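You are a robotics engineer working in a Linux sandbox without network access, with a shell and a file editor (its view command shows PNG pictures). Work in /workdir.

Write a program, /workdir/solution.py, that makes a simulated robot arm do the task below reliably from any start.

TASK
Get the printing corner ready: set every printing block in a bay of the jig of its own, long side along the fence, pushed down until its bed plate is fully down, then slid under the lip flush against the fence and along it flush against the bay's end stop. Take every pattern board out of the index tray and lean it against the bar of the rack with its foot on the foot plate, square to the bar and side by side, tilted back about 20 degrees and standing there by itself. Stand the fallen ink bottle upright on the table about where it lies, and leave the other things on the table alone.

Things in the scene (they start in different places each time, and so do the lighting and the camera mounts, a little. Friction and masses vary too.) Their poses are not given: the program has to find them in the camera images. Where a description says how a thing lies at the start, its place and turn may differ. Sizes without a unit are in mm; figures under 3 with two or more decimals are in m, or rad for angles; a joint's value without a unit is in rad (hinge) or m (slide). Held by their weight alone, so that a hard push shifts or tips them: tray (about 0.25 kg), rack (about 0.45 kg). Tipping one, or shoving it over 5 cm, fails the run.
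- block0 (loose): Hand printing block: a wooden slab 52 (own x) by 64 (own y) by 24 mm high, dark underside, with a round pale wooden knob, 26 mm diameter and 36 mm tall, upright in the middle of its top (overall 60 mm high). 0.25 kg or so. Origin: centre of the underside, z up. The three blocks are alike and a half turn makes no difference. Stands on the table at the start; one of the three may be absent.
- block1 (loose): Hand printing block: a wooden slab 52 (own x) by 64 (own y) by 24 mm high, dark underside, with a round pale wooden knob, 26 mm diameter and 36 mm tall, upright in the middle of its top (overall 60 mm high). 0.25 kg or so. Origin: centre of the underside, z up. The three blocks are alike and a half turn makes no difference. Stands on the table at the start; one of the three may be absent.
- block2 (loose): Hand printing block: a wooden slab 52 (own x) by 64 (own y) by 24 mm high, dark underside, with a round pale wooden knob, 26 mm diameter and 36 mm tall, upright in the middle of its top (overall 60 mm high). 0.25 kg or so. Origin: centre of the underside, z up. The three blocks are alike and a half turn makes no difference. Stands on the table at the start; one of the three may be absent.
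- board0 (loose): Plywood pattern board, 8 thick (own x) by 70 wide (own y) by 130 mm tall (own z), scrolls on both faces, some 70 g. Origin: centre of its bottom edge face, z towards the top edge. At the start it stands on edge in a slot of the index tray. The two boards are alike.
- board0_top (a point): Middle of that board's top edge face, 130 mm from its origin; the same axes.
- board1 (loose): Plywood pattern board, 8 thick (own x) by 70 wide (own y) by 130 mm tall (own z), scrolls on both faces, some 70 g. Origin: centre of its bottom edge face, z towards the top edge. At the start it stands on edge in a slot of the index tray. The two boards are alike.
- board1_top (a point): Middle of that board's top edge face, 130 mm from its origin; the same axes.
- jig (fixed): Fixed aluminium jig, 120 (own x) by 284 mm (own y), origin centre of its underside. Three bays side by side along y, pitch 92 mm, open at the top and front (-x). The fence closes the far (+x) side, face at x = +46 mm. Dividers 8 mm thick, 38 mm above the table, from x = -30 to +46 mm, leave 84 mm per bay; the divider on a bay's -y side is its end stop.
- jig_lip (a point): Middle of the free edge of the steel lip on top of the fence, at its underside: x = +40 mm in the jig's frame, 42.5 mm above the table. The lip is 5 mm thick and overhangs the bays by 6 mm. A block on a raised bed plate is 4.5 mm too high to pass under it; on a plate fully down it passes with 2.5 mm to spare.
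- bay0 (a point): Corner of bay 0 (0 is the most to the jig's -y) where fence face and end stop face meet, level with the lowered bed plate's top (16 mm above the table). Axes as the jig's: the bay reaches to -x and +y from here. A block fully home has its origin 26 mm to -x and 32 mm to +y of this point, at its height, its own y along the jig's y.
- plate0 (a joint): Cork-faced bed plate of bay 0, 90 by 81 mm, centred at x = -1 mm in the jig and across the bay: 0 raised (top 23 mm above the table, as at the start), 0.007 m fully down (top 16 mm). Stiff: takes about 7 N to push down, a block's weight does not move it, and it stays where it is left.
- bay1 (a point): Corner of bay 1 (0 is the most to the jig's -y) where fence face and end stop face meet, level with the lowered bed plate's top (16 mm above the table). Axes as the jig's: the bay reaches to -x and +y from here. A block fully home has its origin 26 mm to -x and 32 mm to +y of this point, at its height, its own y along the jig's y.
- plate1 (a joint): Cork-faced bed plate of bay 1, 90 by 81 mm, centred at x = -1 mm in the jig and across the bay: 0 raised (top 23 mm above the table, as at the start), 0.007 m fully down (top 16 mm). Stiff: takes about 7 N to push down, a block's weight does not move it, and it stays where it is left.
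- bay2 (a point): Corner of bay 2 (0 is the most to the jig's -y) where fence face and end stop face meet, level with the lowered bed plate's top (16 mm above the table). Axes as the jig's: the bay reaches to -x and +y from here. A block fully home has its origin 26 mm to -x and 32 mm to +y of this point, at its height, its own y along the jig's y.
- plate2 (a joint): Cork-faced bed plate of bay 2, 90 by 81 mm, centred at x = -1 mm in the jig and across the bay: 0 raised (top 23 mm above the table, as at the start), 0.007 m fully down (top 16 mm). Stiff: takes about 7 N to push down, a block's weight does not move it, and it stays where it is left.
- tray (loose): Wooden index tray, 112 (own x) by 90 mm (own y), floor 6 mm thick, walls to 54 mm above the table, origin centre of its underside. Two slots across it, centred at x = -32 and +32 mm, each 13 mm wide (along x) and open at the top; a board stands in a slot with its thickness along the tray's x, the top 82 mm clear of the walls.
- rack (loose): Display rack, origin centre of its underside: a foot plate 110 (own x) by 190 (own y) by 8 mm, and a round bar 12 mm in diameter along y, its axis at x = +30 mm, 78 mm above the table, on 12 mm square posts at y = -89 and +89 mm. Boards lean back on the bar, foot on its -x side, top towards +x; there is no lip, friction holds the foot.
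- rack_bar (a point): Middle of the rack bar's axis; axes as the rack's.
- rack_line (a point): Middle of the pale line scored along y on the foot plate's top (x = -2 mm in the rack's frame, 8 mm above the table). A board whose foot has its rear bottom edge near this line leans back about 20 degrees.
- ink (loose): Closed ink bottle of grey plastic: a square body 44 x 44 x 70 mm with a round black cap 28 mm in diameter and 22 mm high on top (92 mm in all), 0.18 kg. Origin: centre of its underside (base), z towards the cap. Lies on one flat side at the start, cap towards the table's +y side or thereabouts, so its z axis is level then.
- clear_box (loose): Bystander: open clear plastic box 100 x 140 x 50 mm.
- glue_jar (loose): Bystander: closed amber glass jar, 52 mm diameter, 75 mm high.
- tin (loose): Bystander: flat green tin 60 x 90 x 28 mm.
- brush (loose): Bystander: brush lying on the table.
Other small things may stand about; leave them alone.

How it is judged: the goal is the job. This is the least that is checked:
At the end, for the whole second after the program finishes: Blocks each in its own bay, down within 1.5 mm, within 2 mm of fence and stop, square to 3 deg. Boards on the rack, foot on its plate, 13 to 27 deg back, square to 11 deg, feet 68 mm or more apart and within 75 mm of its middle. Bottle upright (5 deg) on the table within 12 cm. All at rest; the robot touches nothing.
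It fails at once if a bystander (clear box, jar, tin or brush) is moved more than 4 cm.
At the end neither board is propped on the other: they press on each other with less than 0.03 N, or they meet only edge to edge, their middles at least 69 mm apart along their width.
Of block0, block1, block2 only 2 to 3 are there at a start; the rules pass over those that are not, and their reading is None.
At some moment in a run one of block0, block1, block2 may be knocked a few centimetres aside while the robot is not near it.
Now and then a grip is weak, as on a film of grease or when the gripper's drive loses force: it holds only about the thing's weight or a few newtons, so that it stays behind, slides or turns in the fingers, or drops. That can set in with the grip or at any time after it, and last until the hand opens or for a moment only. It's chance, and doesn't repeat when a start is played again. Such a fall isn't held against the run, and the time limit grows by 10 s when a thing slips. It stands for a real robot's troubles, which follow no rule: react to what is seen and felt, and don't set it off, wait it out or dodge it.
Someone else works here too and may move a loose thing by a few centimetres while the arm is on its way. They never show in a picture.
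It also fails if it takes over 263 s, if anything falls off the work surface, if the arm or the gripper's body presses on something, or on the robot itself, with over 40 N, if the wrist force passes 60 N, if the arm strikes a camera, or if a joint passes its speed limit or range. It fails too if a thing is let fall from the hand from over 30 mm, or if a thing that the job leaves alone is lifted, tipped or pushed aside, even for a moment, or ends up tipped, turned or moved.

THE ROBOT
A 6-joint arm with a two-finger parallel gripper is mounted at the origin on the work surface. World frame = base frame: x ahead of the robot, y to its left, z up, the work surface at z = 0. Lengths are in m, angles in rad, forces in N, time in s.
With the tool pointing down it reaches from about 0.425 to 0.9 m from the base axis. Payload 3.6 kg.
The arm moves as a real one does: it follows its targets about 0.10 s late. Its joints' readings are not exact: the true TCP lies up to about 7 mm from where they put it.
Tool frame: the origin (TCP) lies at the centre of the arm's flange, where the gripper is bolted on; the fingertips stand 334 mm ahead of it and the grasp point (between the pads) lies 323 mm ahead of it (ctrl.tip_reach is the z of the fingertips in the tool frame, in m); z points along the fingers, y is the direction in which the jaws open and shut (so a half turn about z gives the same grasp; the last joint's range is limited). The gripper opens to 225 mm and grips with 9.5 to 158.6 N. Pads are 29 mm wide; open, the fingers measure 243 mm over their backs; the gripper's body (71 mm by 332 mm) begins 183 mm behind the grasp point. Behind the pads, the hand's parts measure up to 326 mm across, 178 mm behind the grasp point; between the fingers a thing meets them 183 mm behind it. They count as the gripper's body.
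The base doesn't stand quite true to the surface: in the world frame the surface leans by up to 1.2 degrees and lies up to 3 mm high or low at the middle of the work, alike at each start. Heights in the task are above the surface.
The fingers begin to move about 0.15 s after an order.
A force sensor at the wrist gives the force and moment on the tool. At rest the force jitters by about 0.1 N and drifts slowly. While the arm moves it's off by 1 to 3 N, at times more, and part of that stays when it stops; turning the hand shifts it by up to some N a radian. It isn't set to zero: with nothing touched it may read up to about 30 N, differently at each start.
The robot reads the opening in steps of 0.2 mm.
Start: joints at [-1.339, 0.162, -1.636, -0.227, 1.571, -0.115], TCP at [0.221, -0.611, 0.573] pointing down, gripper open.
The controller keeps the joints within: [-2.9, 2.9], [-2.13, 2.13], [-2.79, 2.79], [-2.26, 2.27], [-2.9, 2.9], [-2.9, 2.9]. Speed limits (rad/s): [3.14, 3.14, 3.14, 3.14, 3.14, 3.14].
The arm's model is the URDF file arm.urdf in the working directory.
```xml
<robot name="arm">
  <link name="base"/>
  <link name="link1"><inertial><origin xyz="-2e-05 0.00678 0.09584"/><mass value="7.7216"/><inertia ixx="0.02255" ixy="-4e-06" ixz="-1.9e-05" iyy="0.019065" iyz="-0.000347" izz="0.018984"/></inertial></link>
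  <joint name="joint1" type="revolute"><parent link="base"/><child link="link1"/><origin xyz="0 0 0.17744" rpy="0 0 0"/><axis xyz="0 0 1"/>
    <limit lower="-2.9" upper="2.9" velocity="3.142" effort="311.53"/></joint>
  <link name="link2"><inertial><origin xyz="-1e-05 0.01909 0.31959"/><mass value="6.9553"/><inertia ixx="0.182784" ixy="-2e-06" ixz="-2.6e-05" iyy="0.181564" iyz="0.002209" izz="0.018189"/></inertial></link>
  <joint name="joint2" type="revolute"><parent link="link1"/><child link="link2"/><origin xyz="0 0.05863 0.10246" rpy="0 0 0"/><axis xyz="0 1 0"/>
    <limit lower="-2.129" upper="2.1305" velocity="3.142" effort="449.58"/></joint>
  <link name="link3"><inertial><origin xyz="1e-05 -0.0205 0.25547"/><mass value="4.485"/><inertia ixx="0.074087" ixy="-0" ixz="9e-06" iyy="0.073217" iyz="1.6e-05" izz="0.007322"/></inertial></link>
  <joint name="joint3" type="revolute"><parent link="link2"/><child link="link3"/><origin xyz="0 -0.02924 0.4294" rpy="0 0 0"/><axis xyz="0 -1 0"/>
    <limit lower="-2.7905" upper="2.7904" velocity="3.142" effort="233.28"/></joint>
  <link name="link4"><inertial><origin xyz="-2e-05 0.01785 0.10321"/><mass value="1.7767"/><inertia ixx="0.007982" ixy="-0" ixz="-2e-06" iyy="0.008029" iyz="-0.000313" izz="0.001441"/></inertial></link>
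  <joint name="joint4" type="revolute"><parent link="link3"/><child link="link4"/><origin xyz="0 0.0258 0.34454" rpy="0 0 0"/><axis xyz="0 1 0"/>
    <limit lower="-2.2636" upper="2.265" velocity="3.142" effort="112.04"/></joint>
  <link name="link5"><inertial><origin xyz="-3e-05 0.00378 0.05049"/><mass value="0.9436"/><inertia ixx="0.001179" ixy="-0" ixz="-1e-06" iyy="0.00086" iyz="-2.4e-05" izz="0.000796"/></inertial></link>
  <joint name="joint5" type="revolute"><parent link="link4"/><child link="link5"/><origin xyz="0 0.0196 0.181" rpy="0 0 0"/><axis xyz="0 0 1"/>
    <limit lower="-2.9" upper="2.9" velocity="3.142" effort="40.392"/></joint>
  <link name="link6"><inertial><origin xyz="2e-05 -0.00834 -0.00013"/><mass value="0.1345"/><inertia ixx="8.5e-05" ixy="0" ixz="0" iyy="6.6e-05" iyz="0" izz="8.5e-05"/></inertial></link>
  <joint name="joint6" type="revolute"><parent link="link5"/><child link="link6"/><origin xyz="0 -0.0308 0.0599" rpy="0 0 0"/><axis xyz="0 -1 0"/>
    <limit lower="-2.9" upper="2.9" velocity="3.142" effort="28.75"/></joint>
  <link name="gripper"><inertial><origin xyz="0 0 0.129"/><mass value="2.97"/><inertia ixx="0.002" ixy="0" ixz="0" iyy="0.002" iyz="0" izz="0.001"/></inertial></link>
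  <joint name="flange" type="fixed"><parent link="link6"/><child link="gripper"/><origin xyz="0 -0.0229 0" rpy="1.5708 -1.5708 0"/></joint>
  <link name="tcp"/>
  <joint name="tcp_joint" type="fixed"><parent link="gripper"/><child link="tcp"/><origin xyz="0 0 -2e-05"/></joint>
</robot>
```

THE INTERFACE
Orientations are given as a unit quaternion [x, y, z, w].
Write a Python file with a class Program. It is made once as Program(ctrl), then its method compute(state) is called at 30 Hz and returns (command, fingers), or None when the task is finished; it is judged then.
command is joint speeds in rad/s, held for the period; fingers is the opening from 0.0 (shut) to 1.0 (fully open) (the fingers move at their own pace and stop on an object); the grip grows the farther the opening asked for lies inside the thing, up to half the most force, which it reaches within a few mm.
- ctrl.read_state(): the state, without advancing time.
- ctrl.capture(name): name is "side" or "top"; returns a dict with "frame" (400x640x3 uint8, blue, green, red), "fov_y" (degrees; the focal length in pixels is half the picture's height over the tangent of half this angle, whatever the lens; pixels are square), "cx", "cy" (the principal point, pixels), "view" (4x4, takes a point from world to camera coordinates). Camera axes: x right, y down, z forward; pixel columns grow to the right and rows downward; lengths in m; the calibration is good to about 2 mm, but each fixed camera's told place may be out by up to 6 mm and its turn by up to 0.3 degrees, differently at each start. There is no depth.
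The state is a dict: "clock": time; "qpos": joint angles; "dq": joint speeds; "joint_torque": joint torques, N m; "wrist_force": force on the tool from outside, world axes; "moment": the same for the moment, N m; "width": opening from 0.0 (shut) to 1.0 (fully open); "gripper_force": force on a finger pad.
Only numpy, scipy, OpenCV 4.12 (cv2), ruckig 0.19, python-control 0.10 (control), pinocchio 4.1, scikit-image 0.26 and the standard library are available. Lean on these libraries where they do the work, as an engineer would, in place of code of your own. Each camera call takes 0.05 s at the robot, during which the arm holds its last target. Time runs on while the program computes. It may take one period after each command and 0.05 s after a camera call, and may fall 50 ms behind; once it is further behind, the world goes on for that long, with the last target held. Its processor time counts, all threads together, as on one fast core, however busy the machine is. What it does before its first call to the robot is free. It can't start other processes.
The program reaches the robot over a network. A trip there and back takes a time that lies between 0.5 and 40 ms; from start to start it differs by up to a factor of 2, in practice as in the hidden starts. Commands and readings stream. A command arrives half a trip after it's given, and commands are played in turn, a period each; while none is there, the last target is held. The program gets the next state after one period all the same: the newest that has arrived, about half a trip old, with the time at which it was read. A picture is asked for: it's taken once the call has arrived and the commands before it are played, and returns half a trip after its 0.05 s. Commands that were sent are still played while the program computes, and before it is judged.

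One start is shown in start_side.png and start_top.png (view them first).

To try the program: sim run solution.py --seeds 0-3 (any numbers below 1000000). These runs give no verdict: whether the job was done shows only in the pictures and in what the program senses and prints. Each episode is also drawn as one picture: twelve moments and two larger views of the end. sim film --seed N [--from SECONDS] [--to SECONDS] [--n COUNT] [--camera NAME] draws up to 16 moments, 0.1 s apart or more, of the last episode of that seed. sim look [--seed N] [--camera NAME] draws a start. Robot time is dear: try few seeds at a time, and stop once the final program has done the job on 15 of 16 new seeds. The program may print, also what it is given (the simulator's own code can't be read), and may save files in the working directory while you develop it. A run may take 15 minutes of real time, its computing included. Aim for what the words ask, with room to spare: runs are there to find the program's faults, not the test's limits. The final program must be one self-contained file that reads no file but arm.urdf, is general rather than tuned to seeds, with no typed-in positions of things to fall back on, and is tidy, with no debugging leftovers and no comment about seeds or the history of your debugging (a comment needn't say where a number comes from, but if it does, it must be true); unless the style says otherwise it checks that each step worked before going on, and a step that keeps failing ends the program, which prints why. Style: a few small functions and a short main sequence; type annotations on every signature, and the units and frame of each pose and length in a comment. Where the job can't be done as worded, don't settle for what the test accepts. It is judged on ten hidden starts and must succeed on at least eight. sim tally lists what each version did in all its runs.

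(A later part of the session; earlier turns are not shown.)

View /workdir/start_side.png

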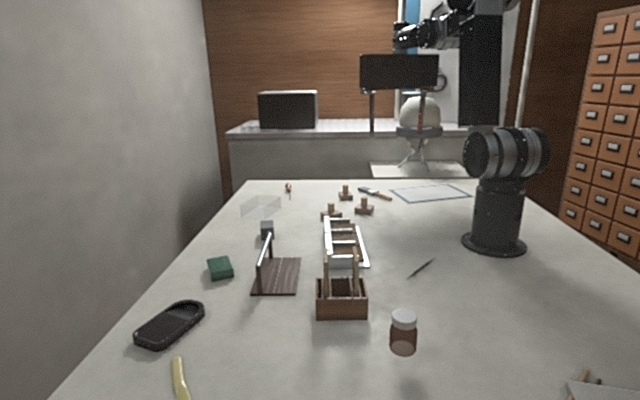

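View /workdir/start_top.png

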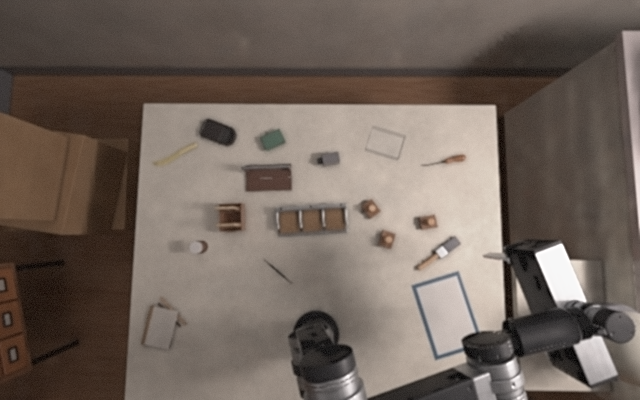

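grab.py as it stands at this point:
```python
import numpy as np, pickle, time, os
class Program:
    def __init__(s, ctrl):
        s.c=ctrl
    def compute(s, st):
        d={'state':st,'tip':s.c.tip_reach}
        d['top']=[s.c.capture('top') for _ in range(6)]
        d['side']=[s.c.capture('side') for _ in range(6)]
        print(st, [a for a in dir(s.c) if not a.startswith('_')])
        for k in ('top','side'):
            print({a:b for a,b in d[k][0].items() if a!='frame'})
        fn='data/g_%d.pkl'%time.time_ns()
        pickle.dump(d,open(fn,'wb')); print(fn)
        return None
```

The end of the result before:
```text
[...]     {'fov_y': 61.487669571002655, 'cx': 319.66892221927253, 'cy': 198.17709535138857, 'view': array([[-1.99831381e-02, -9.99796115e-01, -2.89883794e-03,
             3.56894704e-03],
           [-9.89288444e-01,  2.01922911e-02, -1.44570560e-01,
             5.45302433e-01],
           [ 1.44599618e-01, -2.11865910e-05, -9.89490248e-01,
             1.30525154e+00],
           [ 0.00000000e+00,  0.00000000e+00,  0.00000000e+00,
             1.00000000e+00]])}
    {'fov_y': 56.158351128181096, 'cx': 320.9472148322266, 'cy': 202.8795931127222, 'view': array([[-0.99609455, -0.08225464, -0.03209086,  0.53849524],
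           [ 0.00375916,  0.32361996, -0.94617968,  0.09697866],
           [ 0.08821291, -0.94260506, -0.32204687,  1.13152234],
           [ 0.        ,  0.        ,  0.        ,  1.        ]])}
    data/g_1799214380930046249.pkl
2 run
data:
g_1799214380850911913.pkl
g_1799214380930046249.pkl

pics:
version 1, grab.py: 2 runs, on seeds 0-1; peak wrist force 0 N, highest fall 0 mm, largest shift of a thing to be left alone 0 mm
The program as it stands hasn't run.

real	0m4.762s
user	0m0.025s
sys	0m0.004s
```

```bash
cd /workdir; cat > v.py <<'E'
import pickle,glob,cv2,numpy as np
fs=sorted(glob.glob('data/g_*.pkl'))
for i,f in enumerate(fs):
    d=pickle.load(open(f,'rb'))
    for k in('top','side'):
        a=np.array([c['frame'] for c in d[k]],float)
        print(k,a.std(0).mean(), a.mean((1,2,3)), np.linalg.inv(d[k][0]['view'])[:3,3], np.abs(d[k][0]['view']-d[k][1]['view']).max())
        m=a.mean(0)
        c=m[100:290,170:480] if k=='top' else m[160:350,170:480]
        cv2.imwrite(f'pics/z{i}_{k}.png',cv2.resize(c,None,fx=5,fy=5,interpolation=cv2.INTER_CUBIC))
E
python v.py; sim look --seed 2; sim look --seed 3 --camera top; ls pics
```

View /workdir/pics/z0_top.png

View /workdir/pics/z0_side.png

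View /workdir/pics/z1_top.png

View /workdir/pics/z1_side.png

```text
top 1.894958303031916 [95.2119974  95.21143099 95.20917318 95.20875911 95.21257031 95.20685156] [ 0.36852792 -0.01801228  1.34952351] 0.0
side 2.0855652024507427 [117.01423568 117.01468229 117.01158724 117.0176901  117.02111328
 117.01567578] [0.43680282 1.06514229 0.45904736] 0.0
top 1.7974009939291276 [107.53665234 107.53282292 107.53604557 107.53416667 107.53473568
 107.53495573] [ 0.35079384 -0.00741503  1.37037869] 0.0
side 2.176152912919349 [111.91240495 111.91611328 111.91130469 111.91386979 111.91341927
 111.91735286] [0.43621274 1.07948818 0.47344324] 0.0
picture: /workdir/pics/look_1.png
picture: /workdir/pics/look_2.png
look_1.png
look_2.png
z0_side.png
z0_top.png
z1_side.png
z1_top.png
[ WARN:0@0.090] global loadsave.cpp:1063 imwrite_ Unsupported depth image for selected encoder is fallbacked to CV_8U.
```

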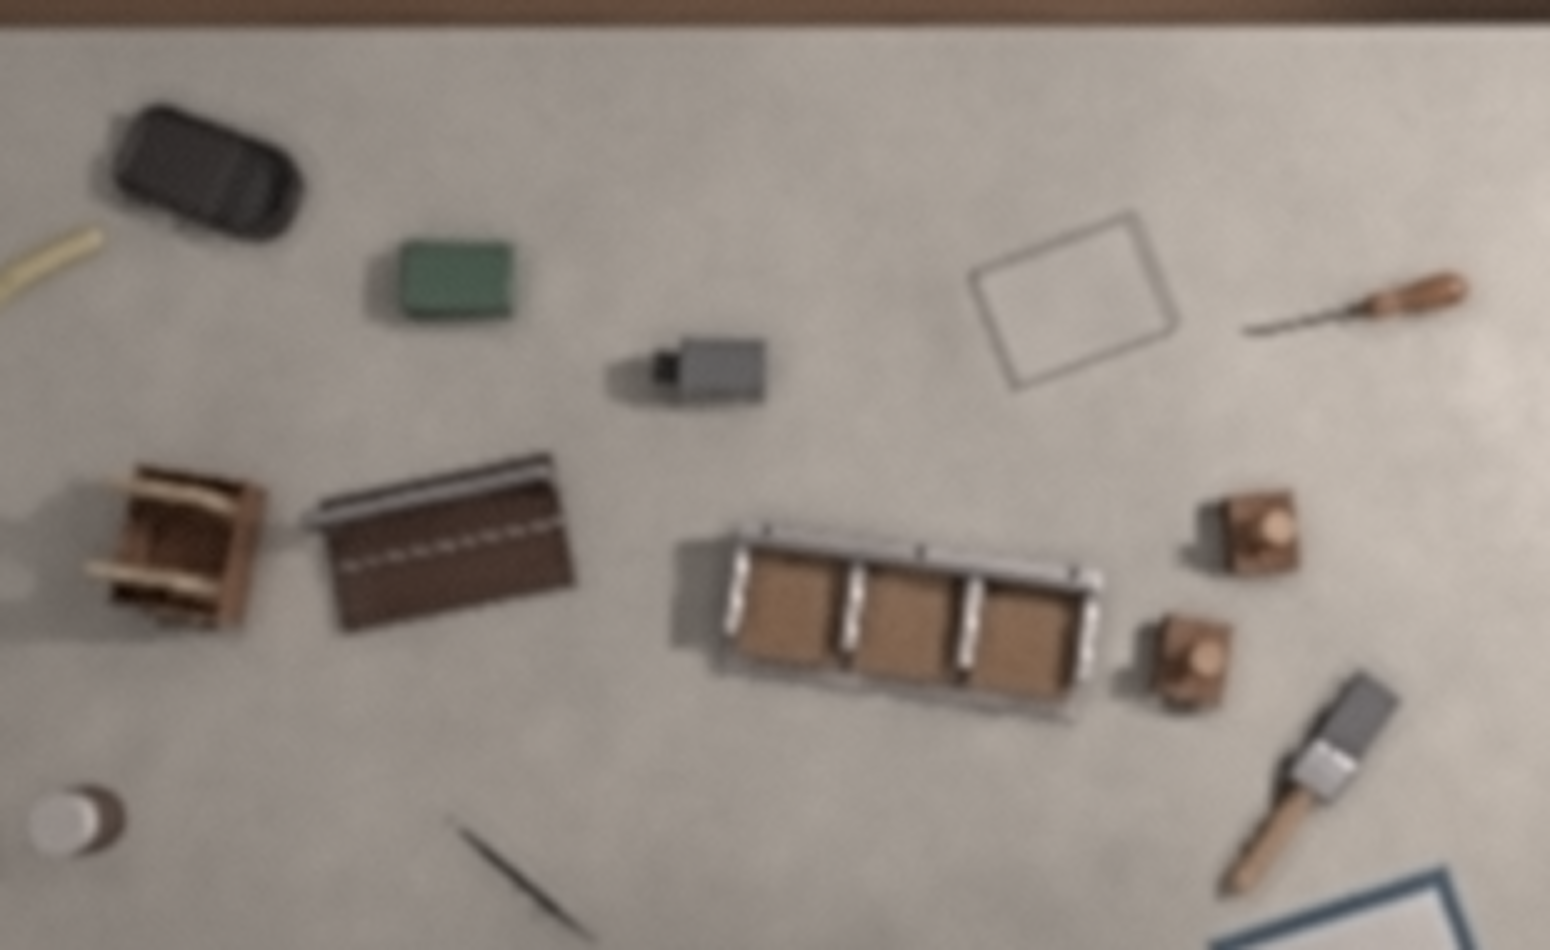

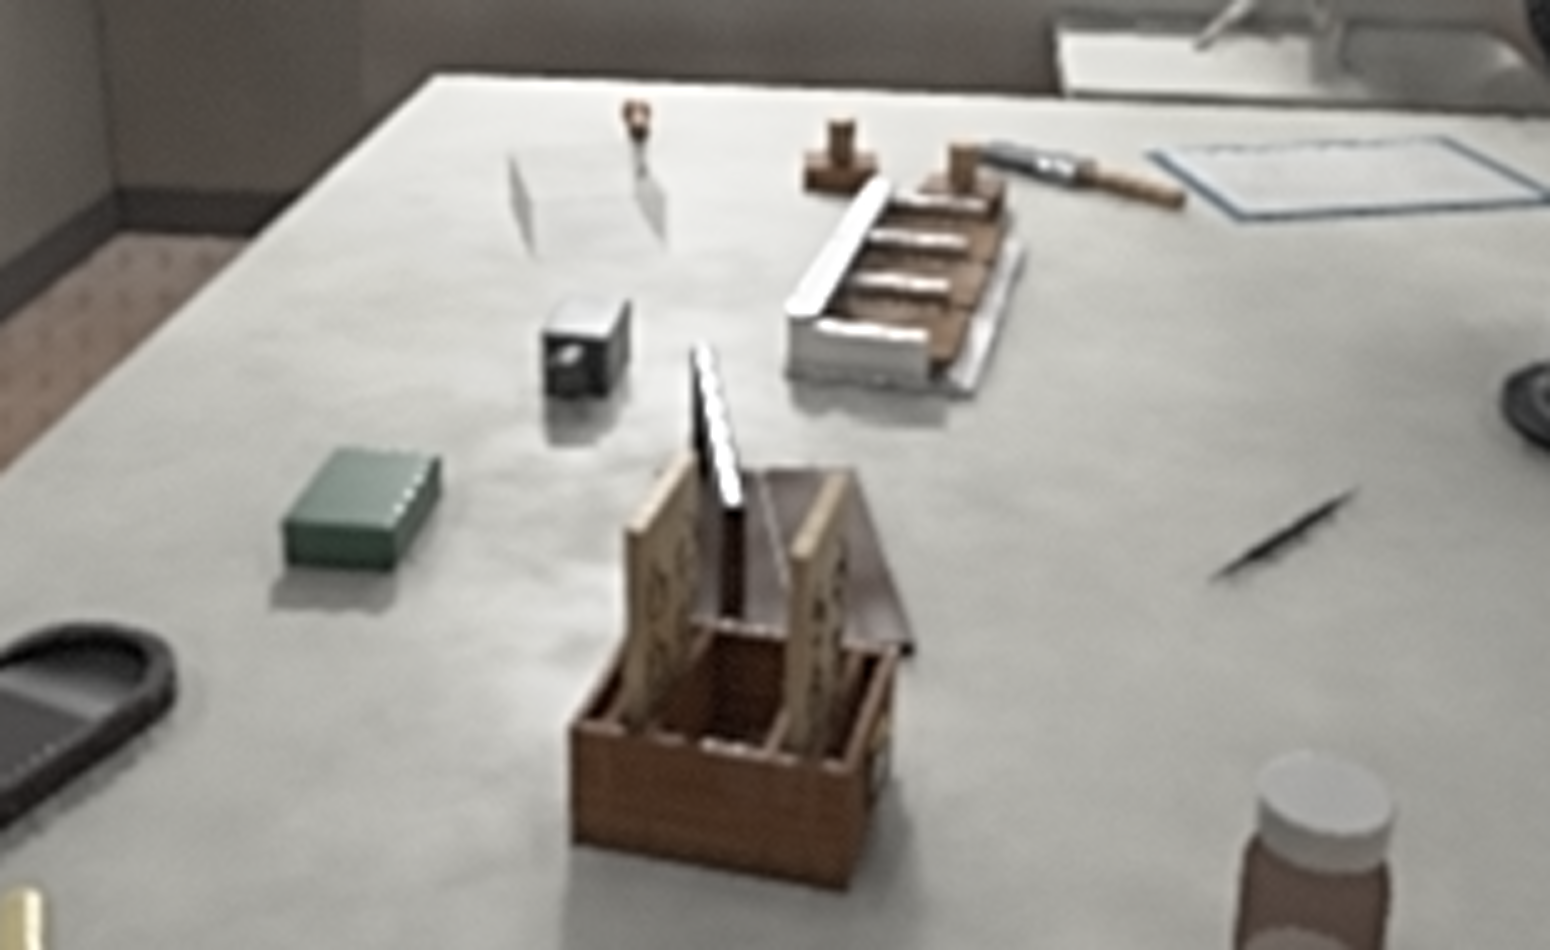

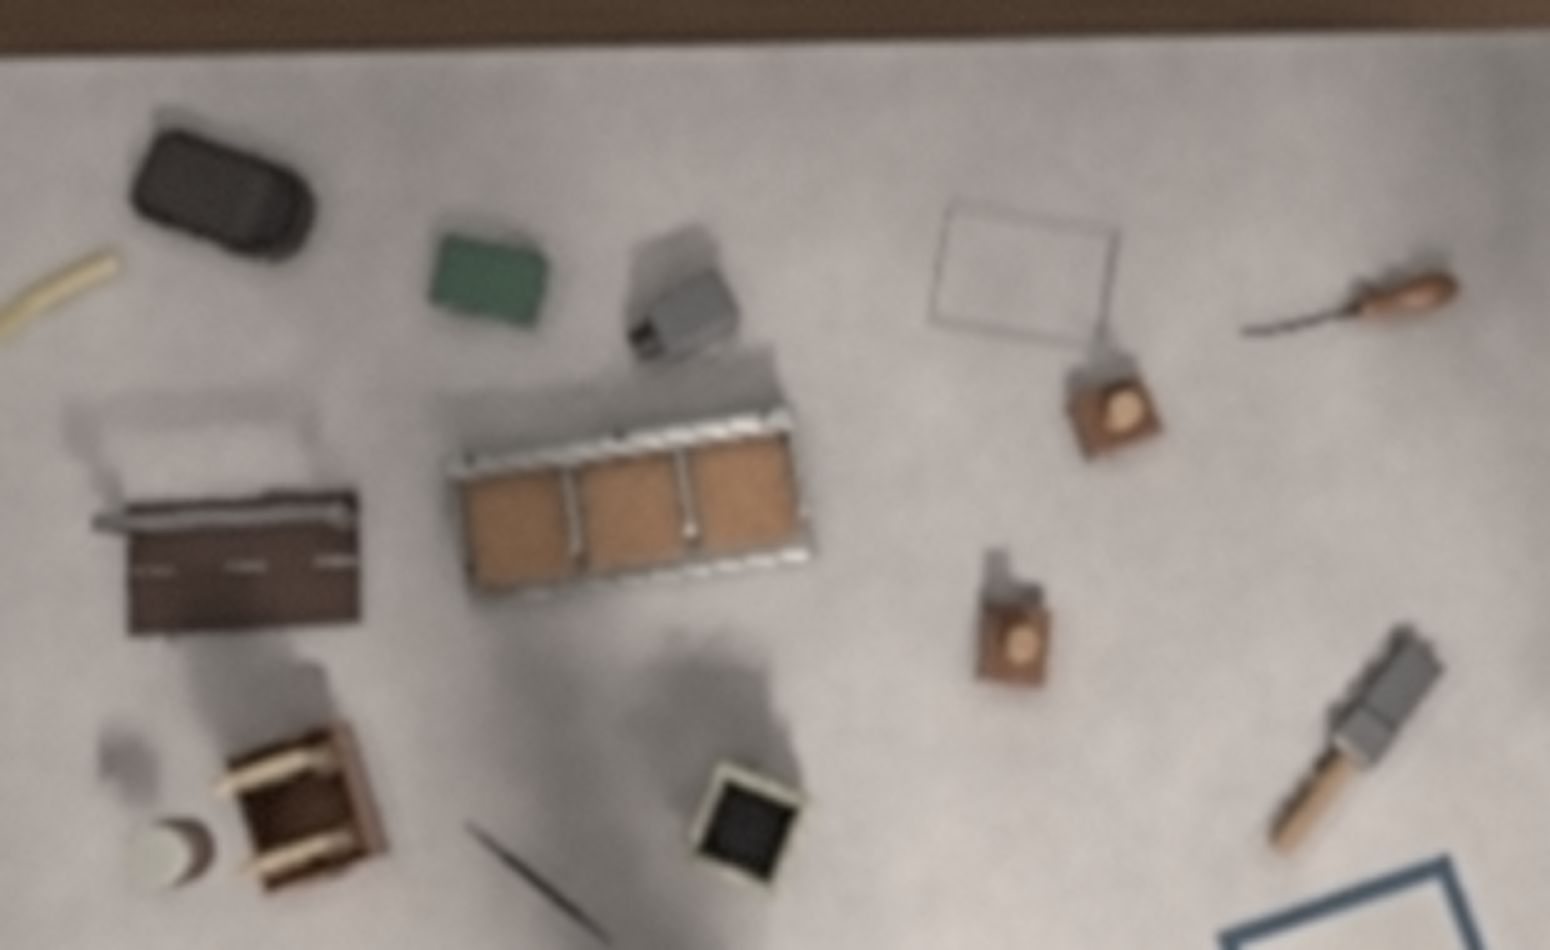

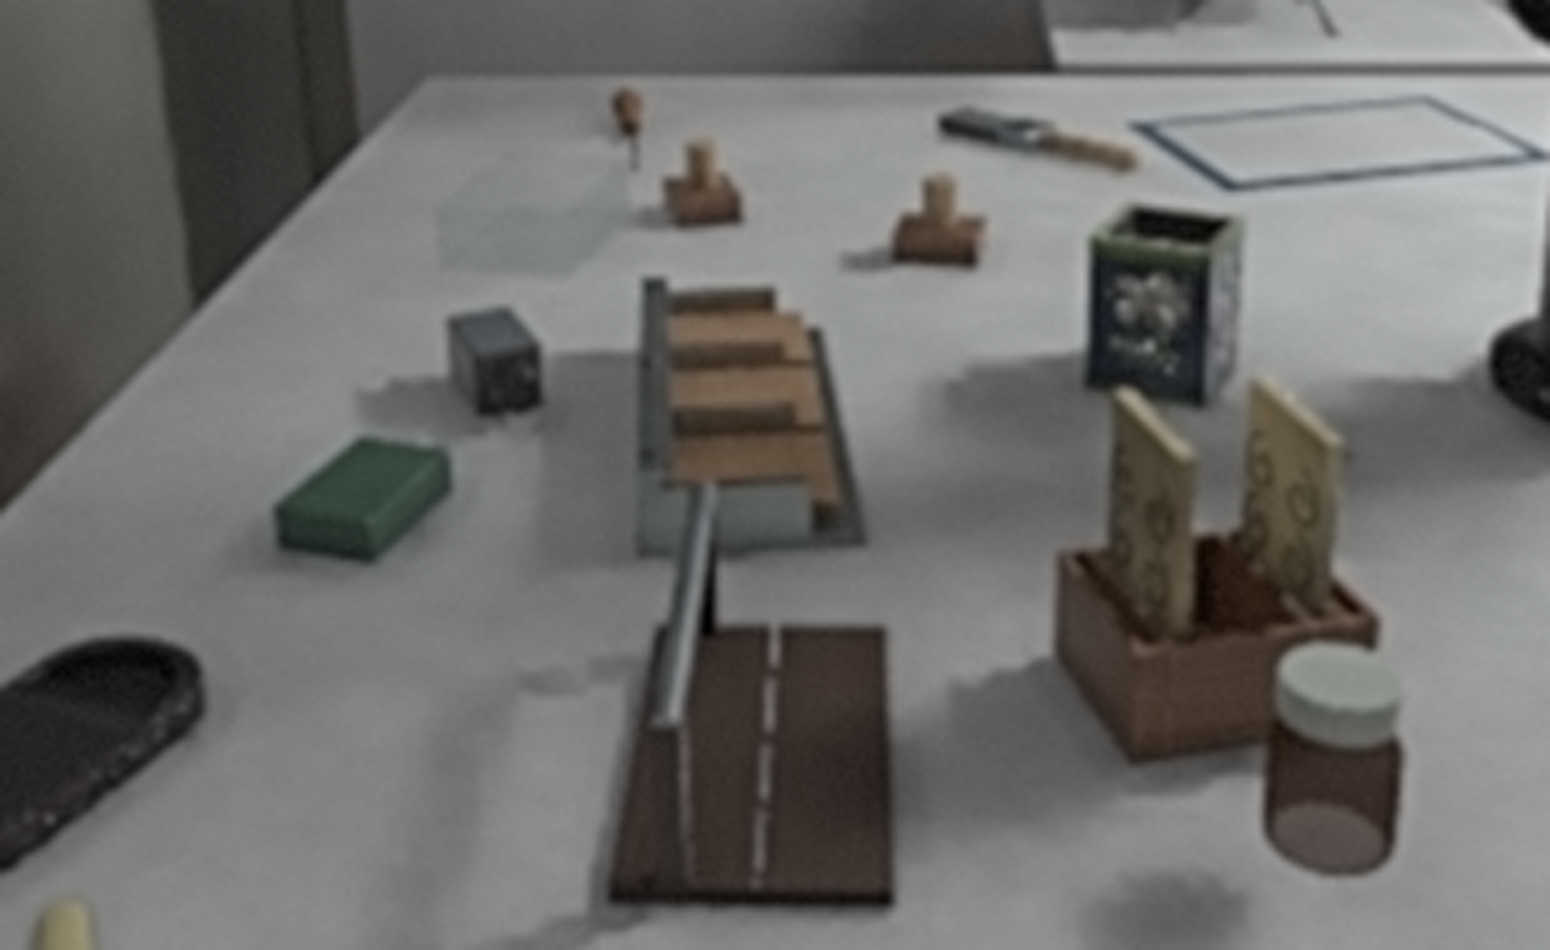

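```bash
cd /workdir; mv data/g_1799214380850911913.pkl data/s0.pkl; mv data/g_*.pkl data/s1.pkl
sed -i 's/range(6)/range(3)/; /print(st/d; /for k in/d; /print({a/d' grab.py
for s in $(seq 2 23); do sim run grab.py --seeds $s >/dev/null; mv data/g_*.pkl data/s$s.pkl; done
cat > v.py <<'E'
import pickle,glob,cv2,numpy as np
T=[];S=[]
for i in range(24):
    d=pickle.load(open(f'data/s{i}.pkl','rb'))
    for k,L in(('top',T),('side',S)):
        m=np.array([c['frame'] for c in d[k]],float).mean(0).astype(np.uint8)
        c=m[100:300,160:480] if k=='top' else m[160:360,160:480]
        c=cv2.resize(c,None,fx=2,fy=2,interpolation=cv2.INTER_CUBIC); cv2.putText(c,str(i),(5,25),0,.8,(0,255,0),2); L.append(c)
    print(i,np.linalg.inv(d['top'][0]['view'])[:3,3].round(3),np.linalg.inv(d['side'][0]['view'])[:3,3].round(3))
for n,L in(('T',T),('S',S)):
  for j in range(2):
    cv2.imwrite(f'pics/m{n}{j}.png',np.vstack([np.hstack(L[j*12+r*3:j*12+r*3+3]) for r in range(4)]))
E
python v.py
```

View /workdir/pics/mT0.png

View /workdir/pics/mT1.png

View /workdir/pics/mS1.png

```text
0 [ 0.369 -0.018  1.35 ] [0.437 1.065 0.459]
1 [ 0.351 -0.007  1.37 ] [0.436 1.079 0.473]
2 [0.362 0.01  1.376] [0.432 1.083 0.495]
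3 [ 0.375 -0.007  1.377] [0.416 1.089 0.459]
4 [ 0.352 -0.021  1.374] [0.452 1.052 0.488]
5 [0.361 0.004 1.362] [0.419 1.076 0.479]
6 [ 0.388 -0.022  1.364] [0.437 1.066 0.472]
7 [ 0.348 -0.017  1.354] [0.418 1.061 0.479]
8 [3.830e-01 1.000e-03 1.367e+00] [0.451 1.067 0.498]
9 [ 0.361 -0.008  1.375] [0.45  1.082 0.482]
10 [ 0.387 -0.017  1.381] [0.453 1.084 0.498]
11 [ 0.358 -0.016  1.381] [0.443 1.063 0.502]
12 [ 3.700e-01 -1.000e-03  1.364e+00] [0.419 1.084 0.491]
13 [ 0.385 -0.01   1.377] [0.423 1.072 0.489]
14 [ 0.382 -0.008  1.368] [0.428 1.062 0.477]
15 [ 0.358 -0.003  1.376] [0.431 1.077 0.489]
16 [ 0.362 -0.03   1.373] [0.454 1.054 0.465]
17 [0.389 0.004 1.361] [0.432 1.057 0.462]
18 [ 0.371 -0.025  1.374] [0.425 1.075 0.493]
19 [ 0.384 -0.015  1.37 ] [0.434 1.065 0.484]
20 [0.383 0.009 1.377] [0.425 1.055 0.47 ]
21 [0.383 0.009 1.361] [0.429 1.079 0.477]
22 [ 0.356 -0.02   1.348] [0.433 1.066 0.48 ]
23 [ 0.373 -0.004  1.384] [0.421 1.061 0.489]
```

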